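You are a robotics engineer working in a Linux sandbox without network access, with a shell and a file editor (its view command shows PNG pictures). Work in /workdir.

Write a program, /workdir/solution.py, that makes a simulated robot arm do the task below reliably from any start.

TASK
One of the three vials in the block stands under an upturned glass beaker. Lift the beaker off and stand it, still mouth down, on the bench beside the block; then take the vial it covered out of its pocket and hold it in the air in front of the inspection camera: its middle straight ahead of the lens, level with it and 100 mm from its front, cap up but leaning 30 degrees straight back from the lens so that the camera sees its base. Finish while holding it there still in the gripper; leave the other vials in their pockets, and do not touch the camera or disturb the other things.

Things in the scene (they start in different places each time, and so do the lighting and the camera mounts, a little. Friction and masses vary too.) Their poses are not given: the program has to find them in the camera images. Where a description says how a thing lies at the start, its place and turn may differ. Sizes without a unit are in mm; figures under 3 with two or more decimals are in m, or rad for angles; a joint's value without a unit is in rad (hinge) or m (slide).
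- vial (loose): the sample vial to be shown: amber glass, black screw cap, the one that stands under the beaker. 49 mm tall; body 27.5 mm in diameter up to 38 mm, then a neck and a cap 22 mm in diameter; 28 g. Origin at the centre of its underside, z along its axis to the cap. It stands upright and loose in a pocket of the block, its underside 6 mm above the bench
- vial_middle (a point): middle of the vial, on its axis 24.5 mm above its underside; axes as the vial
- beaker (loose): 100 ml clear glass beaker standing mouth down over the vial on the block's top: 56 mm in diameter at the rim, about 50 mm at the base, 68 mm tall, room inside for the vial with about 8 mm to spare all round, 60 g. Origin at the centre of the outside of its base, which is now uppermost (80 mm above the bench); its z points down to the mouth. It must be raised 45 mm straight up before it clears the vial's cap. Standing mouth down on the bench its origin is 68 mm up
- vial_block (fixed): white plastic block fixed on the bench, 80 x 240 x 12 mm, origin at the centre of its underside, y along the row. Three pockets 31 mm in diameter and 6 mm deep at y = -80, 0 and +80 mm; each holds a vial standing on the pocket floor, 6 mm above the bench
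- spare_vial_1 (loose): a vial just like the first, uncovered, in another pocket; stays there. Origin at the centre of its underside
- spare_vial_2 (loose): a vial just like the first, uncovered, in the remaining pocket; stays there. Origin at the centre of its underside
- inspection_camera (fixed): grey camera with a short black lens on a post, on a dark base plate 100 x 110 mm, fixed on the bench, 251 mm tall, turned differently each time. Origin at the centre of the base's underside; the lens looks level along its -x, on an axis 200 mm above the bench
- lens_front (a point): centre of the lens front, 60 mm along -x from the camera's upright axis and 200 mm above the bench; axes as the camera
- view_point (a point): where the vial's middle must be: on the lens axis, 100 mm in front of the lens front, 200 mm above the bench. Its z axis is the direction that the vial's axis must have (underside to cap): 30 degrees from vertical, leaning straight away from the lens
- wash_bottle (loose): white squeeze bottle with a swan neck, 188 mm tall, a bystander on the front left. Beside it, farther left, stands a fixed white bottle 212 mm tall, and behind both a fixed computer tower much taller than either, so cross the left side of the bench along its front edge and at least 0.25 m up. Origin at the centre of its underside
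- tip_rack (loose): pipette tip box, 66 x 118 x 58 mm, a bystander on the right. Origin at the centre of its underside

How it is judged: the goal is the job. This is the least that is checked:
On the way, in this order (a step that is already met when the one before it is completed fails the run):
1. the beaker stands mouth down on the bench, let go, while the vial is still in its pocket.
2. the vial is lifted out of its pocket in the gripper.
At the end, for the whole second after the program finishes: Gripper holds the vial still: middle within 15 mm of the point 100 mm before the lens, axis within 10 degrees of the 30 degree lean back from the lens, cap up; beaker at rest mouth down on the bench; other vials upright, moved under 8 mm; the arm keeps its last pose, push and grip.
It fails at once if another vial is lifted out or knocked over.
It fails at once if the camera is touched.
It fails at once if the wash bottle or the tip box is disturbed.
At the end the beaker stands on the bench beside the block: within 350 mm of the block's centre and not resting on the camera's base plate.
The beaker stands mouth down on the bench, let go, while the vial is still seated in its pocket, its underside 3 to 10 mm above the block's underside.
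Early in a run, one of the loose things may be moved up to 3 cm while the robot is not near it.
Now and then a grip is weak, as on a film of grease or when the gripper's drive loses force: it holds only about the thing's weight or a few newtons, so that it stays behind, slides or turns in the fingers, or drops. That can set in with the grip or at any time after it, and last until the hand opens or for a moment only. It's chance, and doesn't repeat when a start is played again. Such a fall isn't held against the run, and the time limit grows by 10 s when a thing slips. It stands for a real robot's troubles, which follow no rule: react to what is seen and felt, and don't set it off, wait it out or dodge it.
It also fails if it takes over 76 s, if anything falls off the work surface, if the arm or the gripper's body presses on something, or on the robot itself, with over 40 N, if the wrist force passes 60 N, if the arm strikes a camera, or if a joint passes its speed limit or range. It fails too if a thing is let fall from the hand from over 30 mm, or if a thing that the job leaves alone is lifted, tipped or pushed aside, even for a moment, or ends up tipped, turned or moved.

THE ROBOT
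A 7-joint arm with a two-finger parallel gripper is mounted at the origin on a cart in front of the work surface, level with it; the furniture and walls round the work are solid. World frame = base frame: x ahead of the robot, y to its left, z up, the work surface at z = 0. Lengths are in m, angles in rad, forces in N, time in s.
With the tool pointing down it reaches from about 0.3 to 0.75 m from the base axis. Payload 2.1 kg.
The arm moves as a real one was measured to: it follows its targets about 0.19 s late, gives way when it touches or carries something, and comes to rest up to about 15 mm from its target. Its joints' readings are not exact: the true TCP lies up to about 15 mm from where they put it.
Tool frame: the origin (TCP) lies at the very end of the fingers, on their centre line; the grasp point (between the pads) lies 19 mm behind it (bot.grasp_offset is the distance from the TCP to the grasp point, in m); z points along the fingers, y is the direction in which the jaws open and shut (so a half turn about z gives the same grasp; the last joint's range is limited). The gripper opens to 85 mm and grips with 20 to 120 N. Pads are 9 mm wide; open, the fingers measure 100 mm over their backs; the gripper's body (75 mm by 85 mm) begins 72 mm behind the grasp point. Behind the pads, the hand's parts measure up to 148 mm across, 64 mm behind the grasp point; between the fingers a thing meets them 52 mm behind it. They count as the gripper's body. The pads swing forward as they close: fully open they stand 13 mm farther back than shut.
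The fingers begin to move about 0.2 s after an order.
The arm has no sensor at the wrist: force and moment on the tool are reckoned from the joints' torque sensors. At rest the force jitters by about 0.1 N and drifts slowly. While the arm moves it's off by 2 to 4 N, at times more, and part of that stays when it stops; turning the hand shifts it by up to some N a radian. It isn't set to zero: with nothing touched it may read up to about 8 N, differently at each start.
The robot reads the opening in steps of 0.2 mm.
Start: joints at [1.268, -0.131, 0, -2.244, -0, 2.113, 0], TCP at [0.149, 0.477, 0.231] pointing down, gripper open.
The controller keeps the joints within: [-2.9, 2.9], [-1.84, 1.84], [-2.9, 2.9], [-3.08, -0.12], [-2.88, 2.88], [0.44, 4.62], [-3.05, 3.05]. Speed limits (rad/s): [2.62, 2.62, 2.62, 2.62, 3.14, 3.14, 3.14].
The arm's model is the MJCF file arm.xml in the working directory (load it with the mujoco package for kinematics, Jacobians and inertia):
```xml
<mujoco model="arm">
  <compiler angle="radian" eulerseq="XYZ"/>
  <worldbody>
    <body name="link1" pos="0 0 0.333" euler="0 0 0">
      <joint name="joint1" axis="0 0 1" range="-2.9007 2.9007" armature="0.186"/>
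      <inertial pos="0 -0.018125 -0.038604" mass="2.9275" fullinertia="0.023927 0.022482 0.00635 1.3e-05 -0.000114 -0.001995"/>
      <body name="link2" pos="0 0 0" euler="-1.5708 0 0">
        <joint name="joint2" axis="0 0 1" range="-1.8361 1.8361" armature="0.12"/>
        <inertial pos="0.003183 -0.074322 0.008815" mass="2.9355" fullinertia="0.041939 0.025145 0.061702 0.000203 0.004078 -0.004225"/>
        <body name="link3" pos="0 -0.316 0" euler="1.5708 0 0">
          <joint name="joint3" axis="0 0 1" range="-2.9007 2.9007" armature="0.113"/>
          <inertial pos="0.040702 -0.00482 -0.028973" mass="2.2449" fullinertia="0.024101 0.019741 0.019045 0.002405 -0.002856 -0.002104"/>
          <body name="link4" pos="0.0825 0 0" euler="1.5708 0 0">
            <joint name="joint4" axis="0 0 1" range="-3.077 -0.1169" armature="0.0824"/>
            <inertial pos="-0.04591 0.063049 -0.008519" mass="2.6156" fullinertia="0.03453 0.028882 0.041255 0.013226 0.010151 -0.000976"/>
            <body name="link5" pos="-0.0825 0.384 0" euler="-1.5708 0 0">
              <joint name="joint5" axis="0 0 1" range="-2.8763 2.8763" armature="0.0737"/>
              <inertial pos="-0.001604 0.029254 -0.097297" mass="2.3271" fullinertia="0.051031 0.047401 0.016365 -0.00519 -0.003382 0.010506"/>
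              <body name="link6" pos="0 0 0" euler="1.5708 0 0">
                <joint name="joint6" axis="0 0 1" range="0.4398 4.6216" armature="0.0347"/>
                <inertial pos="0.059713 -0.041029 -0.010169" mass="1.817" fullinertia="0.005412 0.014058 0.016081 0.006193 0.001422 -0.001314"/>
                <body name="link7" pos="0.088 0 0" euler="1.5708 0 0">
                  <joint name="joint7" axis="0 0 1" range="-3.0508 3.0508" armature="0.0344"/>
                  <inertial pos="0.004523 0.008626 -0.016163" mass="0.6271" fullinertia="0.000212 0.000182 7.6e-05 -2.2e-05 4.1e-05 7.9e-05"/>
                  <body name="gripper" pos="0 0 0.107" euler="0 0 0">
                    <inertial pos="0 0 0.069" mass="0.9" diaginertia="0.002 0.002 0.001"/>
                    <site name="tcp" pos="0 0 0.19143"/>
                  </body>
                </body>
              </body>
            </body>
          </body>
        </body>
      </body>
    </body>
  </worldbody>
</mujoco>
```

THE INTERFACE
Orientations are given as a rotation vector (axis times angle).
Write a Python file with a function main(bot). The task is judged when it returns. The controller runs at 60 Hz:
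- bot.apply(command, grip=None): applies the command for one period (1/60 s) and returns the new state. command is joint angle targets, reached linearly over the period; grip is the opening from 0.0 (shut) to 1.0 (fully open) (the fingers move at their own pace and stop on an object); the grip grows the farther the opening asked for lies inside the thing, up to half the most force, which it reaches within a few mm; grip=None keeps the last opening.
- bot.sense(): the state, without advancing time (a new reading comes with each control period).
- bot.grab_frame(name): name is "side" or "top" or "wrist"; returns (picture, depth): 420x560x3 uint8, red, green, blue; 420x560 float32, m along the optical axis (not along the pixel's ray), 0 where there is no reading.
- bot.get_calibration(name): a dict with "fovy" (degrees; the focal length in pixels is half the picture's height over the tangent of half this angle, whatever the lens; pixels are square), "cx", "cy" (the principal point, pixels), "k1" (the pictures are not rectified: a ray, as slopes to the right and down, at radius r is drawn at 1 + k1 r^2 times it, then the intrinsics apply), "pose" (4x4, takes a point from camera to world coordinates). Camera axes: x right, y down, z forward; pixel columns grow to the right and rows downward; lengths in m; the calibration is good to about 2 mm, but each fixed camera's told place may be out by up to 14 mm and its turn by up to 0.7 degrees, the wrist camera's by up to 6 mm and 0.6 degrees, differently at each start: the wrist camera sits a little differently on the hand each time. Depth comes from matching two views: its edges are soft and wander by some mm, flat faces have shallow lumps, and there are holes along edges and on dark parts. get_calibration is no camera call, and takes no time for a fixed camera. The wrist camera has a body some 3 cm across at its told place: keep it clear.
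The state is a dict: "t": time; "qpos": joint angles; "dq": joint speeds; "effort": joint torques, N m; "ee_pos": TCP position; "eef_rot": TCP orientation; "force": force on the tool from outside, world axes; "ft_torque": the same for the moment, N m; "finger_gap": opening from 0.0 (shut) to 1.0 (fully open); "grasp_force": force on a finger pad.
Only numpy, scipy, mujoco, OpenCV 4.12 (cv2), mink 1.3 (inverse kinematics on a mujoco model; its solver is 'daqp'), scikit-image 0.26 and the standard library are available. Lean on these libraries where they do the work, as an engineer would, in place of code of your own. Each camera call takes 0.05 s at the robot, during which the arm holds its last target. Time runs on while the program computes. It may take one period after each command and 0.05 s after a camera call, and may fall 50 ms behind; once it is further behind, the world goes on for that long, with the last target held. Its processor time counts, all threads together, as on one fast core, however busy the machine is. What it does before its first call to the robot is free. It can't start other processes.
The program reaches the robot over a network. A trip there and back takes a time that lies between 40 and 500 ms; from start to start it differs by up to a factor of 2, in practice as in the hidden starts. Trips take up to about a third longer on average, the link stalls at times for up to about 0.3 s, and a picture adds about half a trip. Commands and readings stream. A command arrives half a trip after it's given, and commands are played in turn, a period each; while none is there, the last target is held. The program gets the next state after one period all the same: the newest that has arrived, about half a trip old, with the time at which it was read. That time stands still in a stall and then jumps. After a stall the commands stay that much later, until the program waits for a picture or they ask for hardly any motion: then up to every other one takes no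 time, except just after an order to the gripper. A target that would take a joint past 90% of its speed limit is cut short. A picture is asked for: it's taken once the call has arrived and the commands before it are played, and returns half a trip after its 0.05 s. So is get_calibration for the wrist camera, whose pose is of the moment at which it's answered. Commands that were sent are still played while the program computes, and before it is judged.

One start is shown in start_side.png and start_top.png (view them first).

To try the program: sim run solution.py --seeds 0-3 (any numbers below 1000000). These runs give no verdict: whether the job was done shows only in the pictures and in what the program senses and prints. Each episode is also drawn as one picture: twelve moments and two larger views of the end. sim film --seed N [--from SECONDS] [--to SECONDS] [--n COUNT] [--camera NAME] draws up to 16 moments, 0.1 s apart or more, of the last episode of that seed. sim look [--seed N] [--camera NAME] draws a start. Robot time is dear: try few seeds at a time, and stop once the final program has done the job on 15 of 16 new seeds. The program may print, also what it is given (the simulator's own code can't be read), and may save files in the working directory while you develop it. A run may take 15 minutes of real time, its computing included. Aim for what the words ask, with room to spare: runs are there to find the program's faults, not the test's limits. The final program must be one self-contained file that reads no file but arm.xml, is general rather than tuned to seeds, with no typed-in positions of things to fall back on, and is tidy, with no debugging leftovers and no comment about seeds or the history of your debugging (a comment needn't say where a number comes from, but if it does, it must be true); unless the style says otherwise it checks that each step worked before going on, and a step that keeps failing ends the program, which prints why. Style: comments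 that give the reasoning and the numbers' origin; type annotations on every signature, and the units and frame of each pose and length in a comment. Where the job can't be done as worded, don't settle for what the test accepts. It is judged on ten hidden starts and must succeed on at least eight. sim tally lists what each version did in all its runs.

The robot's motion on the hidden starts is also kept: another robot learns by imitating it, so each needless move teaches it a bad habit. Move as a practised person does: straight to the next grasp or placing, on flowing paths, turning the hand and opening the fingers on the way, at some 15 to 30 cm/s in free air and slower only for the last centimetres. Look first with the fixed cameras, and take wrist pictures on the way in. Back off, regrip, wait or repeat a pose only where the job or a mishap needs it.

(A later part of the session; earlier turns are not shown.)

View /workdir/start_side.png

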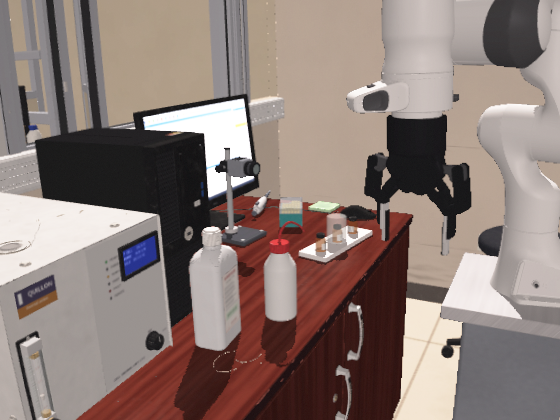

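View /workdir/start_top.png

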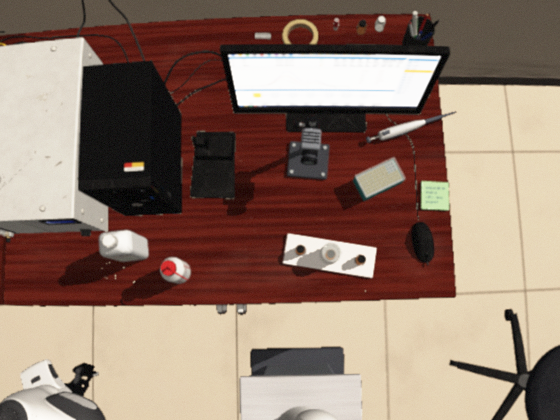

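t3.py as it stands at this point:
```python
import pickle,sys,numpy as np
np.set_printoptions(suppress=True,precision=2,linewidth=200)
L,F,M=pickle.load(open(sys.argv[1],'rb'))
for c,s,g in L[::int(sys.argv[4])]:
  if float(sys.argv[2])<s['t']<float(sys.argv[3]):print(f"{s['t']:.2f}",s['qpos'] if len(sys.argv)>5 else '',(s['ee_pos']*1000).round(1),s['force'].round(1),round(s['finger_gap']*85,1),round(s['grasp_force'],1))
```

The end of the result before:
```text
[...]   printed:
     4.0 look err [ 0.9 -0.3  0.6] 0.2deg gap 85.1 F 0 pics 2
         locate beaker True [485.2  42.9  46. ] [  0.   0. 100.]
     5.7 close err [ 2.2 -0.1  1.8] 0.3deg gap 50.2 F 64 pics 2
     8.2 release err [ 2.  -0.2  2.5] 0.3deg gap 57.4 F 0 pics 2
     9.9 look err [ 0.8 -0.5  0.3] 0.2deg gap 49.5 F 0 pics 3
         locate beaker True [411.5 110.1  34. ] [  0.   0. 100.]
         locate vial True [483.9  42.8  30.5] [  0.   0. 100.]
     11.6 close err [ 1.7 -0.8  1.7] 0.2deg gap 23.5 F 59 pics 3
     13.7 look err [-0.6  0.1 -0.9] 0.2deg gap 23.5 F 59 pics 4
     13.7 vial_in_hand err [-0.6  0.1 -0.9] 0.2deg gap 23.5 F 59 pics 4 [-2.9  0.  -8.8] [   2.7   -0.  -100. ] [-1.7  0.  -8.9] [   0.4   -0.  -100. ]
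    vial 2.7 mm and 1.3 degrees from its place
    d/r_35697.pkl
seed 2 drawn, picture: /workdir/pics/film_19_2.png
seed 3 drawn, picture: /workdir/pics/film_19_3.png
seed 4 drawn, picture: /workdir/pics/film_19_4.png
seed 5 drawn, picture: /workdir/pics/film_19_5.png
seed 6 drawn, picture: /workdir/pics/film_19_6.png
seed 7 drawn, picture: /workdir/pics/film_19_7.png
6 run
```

```bash
cd /workdir; python t3.py d/r_35094.pkl 11.5 16 9; echo; python t3.py d/r_33842.pkl 5.4 6.5 4; echo; python t3.py d/r_36526.pkl 3.5 22 30 q;  echo; python t3.py d/r_33842.pkl 15 22 15 q
```

View /workdir/pics/film_19_3.png

View /workdir/pics/film_19_2.png

```text
11.62  [515.3 -84.1  24.9] [-1.3 -1.1 -1.6] 23.5 60.2
11.77  [515.2 -84.1  24.8] [-1.3 -1.3 -1.7] 23.5 60.3
11.93  [515.2 -84.1  27. ] [-0.9 -2.4 -4.1] 23.5 60.2
12.07  [515.1 -84.1  47.2] [ 0.1 -2.7 -5.9] 23.5 60.2
12.22  [514.6 -84.   82. ] [-0.6 -1.5 -3.9] 23.5 60.2
12.37  [516.4 -83.3 111.9] [-0.1 -1.  -2.5] 23.5 60.2
12.52  [526.  -78.5 135.1] [-0.3 -2.2 -4.2] 23.5 60.2
12.68  [542.9 -70.4 160.3] [-3.2 -2.9 -2.5] 23.5 60.2
12.82  [557.9 -63.4 183.6] [-4.2 -1.9 -3. ] 23.5 59.5
12.97  [565.2 -61.1 195.4] [-3.  -1.8 -3.8] 25.5 15.4
13.34  [565.5 -62.  196.3] [-2.  -1.7 -3.5] 25.5 14.9
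13.49  [565.5 -62.  196.3] [-2.1 -1.8 -3.5] 25.5 14.9
13.63  [565.5 -62.  196.3] [-2.  -1.7 -3.5] 25.5 14.9
13.79  [565.5 -62.1 196.2] [-2.2 -1.6 -3.4] 25.5 14.9
13.94  [566.1 -65.5 190.4] [-2.9 -0.9 -2. ] 25.5 14.9
14.09  [571.  -76.  175.1] [-2.2 -0.6 -0.9] 25.5 14.9
14.23  [578.4 -89.5 155.8] [-0.8  0.2 -1.8] 25.5 14.9
14.39  [ 585.2 -103.2  136.3] [-0.1 -0.4 -0.4] 25.5 14.8
14.54  [ 587.3 -109.8  123.3] [-0.5 -1.2 -1.2] 25.5 14.8
14.68  [ 586.8 -110.3  111.2] [-0.5 -1.1 -0.5] 25.5 14.8
14.84  [ 587.5 -110.3   90.7] [-1.7 -1.7 -1.2] 25.5 14.8
14.98  [ 588.  -110.3   68.4] [-1.6 -0.6 -0.7] 25.5 14.8
15.14  [ 588.6 -110.3   45. ] [-2.5 -1.  -0.9] 25.5 14.8
15.29  [ 588.8 -110.3   29. ] [-1.4 -1.  -1.8] 25.5 14.8
15.44  [ 588.6 -110.2   21.5] [-0.6 -0.7 -0.5] 25.5 14.8
15.59  [ 588.4 -110.2   20.4] [-0.9 -0.4  0.6] 25.5 14.8
15.74  [ 588.4 -110.2   20.4] [-0.9 -0.4  0.3] 25.5 14.8
15.89  [ 588.4 -110.2   20.4] [-1.1 -0.2  0.5] 41.4 0.0

5.41  [504.2  -6.7  46.3] [ 2.5 -1.4  2.4] 72.9 0.0
5.47  [504.2  -6.7  46.4] [ 2.5 -1.5  2. ] 71.6 0.0
5.55  [504.2  -6.7  46.3] [ 2.7 -1.7  1.8] 60.9 0.0
5.60  [504.2  -6.7  46.3] [ 2.4 -1.7  2.2] 53.4 1.1
5.67  [505.2  -6.8  48.2] [ 1.8 -2.   0.1] 50.2 64.2
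5.74  [505.1  -6.8  48.2] [ 2.  -2.  -0.4] 50.2 64.2
5.81  [505.1  -6.8  48.1] [ 2.1 -2.3 -0.1] 50.2 62.6
5.88  [505.1  -6.8  48.1] [ 2.  -2.4 -0.1] 51.9 23.7
5.94  [505.1  -6.9  48.9] [ 1.9 -1.9 -1.2] 51.9 21.0
6.01  [504.8  -7.   52.3] [ 2.1 -1.5 -2.3] 51.9 11.4
6.08  [504.5  -7.1  59.8] [ 3.2 -2.7 -3. ] 51.0 14.5
6.14  [504.1  -7.1  70.5] [ 2.2 -2.7 -2.7] 49.8 21.3
6.21  [503.6  -7.1  83.2] [-1.1 -2.6  3.7] 45.2 7.5
6.28  [504.2  -7.   97.4] [ 1.7 -2.7 -1.3] 36.1 0.0
6.34  [504.5  -6.8 105.5] [ 1.9 -2.  -0. ] 36.0 0.0
6.41  [504.7  -6.6 110.8] [ 1.4 -1.9 -0.2] 36.0 0.0
6.47  [505.   -6.6 111.8] [ 1.6 -1.4 -0.9] 36.0 0.0

3.58 [ 0.01 -0.04  0.01 -2.51 -0.19  2.81  0.35] [555.7   8.5 151.4] [-0.5 -0.7  1.2] 85.1 0.0
4.49 [ 0.03  0.16 -0.04 -2.36 -0.17  2.86  0.31] [603.6  -5.4 115. ] [-0.7 -0.4  1.6] 85.1 0.0
5.00 [ 0.08  0.17 -0.07 -2.36 -0.25  2.9   0.4 ] [608.8   4.5 112.5] [-1.  -1.2  1.4] 72.9 0.0
5.48 [ 0.2   0.33 -0.19 -2.36 -0.19  3.04  0.37] [610.7   4.3  52.3] [ 1.4 -2.1  1.4] 72.9 0.0
5.99 [ 0.21  0.34 -0.2  -2.36 -0.17  3.06  0.36] [610.8   4.5  47.4] [ 1.8 -0.6  1.7] 53.4 0.3
6.48 [ 0.21  0.34 -0.2  -2.36 -0.17  3.05  0.36] [611.1   4.5  48.6] [ 1.8 -0.4  0.4] 50.0 64.6
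6.97 [ 0.15  0.27 -0.15 -2.36 -0.23  2.99  0.4 ] [610.7   4.2  72.3] [ 0.  -1.4 -1.3] 50.0 64.6
7.48 [ 0.08  0.17 -0.07 -2.36 -0.25  2.89  0.4 ] [609.3   5.1 114.5] [ 0.3 -2.4 -2.3] 50.0 64.6
8.00 [ 0.06  0.09 -0.04 -2.45 -0.3   2.89  0.45] [580.6  12.  119.8] [ 2.2 -1.7 -0.6] 50.0 64.6
8.47 [ 0.02 -0.02  0.02 -2.6  -0.38  2.92  0.55] [534.6  24.1 119.4] [ 1.4 -2.3 -0.6] 50.0 64.6
8.99 [ 0.01 -0.01  0.01 -2.63 -0.45  2.96  0.61] [524.2  26.4 107.3] [ 1.1 -0.5  0.9] 50.0 64.6
9.49 [ 0.12  0.09 -0.14 -2.61 -0.62  3.05  0.76] [525.4  25.6  72.8] [ 0.1 -1.4  1.6] 50.0 64.6
9.99 [ 0.62  0.22 -0.54 -2.62 -0.16  3.17  0.41] [527.2  31.7  40.9] [ 0.4 -1.6  2.5] 50.0 64.6
10.49 [ 0.6   0.24 -0.49 -2.62  0.01  3.2   0.29] [528.4  26.7  35. ] [-0.1 -0.7  1.7] 50.0 64.7
10.99 [ 0.6   0.24 -0.49 -2.62  0.01  3.2   0.29] [528.3  26.7  34.9] [ 0.  -0.6  1. ] 72.9 0.0
11.49 [ 0.61  0.23 -0.52 -2.62 -0.07  3.18  0.35] [529.3  25.5  40.5] [-0.6 -0.7 -2. ] 72.9 0.0
11.98 [ 0.09  0.08 -0.09 -2.6  -0.58  3.03  0.73] [527.8  29.   78.2] [ 1.2 -1.2 -1.4] 72.9 0.0
12.47 [ 0.07  0.07 -0.06 -2.56 -0.43  2.98  0.59] [545.6  21.9  97.5] [-1.7 -1.4 -0.1] 49.5 0.0
12.99 [ 0.11  0.19 -0.1  -2.41 -0.28  2.95  0.44] [596.7   7.7  95.6] [-0.8 -0.8 -0.6] 49.5 0.0
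13.88 [ 0.11  0.21 -0.1  -2.37 -0.25  2.94  0.41] [608.6   5.1  95.1] [-1.  -0.8 -0.3] 49.5 0.0
14.40 [ 0.13  0.25 -0.13 -2.36 -0.24  2.97  0.4 ] [609.8   5.5  81.1] [ 0.8 -2.1  2. ] 49.5 0.0
14.89 [ 0.23  0.4  -0.21 -2.35 -0.11  3.1   0.32] [612.1   5.5  26.6] [-0.2 -1.7  1. ] 49.5 0.0
15.38 [ 0.23  0.4  -0.21 -2.35 -0.11  3.1   0.32] [612.4   5.6  26.9] [ 0.1 -1.9  1.1] 23.3 59.3
15.89 [ 0.23  0.4  -0.21 -2.35 -0.11  3.1   0.32] [612.3   5.6  26.8] [ 0.3 -2.1  0.3] 23.3 59.3
16.39 [ 0.22  0.38 -0.2  -2.35 -0.13  3.08  0.33] [612.    5.   32.2] [ 0.2 -2.3 -0.9] 23.3 59.4
16.89 [ 0.18  0.32 -0.18 -2.35 -0.19  3.03  0.37] [612.2   5.2  55.4] [-0.9 -1.8 -2.1] 23.3 59.4
17.39 [ 0.12  0.24 -0.12 -2.36 -0.24  2.95  0.4 ] [611.4   5.6  85.4] [ 0.3 -0.2 -0.3] 23.3 59.4
17.90 [ 0.09  0.17 -0.08 -2.37 -0.27  2.92  0.42] [609.8   4.8 112.4] [ 1.9 -0.5 -1. ] 23.3 59.3
18.39 [ 0.07  0.11 -0.09 -2.44 -0.43  2.99  0.54] [603.4  -0.  132.6] [ 3.1 -2.4 -0.2] 23.3 59.3
18.89 [-0.05  0.05 -0.08 -2.48 -1.06  3.12  1.07] [593.9  -8.9 153.3] [ 1.9 -0.9 -0.8] 23.3 59.3
19.40 [-0.16  0.   -0.   -2.4  -2.02  3.14  2.01] [581.8 -16.8 175. ] [ 0.9 -2.   0.4] 23.3 59.3
19.88 [ 0.05 -0.06 -0.17 -2.41 -2.46  3.07  2.47] [575.6 -22.2 191.1] [ 2.2 -0.4  0.3] 23.3 59.3
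20.40 [ 0.15 -0.1  -0.25 -2.45 -2.55  3.02  2.57] [570.8 -25.5 197.5] [ 0.2 -0.3 -0. ] 23.3 59.3

15.22 [-0.07  0.2   0.06 -2.56  0.13  2.94 -0.4 ] [506.9  -5.7  26.3] [-1.1 -1.7  0.5] 23.5 59.3
15.47 [-0.07  0.2   0.06 -2.56  0.13  2.94 -0.4 ] [506.8  -5.8  26.2] [-0.4 -1.4  0.3] 23.5 59.4
15.72 [-0.07  0.19  0.06 -2.56  0.13  2.94 -0.4 ] [506.6  -5.8  26.9] [ 0.1 -2.1 -0.7] 23.5 59.3
15.97 [-0.05  0.15  0.04 -2.56  0.13  2.89 -0.4 ] [507.   -6.5  42.4] [ 0.8 -2.3 -2. ] 23.5 59.3
16.21 [-0.03  0.07  0.01 -2.56  0.12  2.81 -0.38] [506.8  -6.   72.9] [ 2.1 -2.8 -2.2] 23.5 59.3
16.47 [-0.02 -0.02 -0.   -2.56  0.11  2.73 -0.37] [505.7  -5.6 105.3] [ 3.6 -3.2 -1.8] 23.5 59.3
16.71 [-0.01 -0.09 -0.02 -2.59  0.15  2.75 -0.41] [506.6  -7.2 128.3] [ 2.  -1.6 -1.2] 23.5 59.3
16.97 [ 0.07 -0.17 -0.09 -2.68  0.32  2.88 -0.58] [509.8 -10.1 150.4] [ 0.4 -2.4 -0.9] 23.5 59.3
17.22 [ 0.33 -0.26 -0.33 -2.76  0.54  3.04 -0.8 ] [513.6 -13.7 176.3] [-0.2 -1.3 -2. ] 23.5 59.3
17.47 [ 0.65 -0.38 -0.72 -2.84  0.35  3.19 -0.73] [516.2 -17.2 195.6] [-1.1 -2.6 -2.8] 23.5 59.3
17.72 [ 0.7  -0.42 -0.8  -2.87  0.27  3.25 -0.69] [514.8 -18.5 199.9] [-0.9 -2.6 -3.1] 23.5 59.3
```

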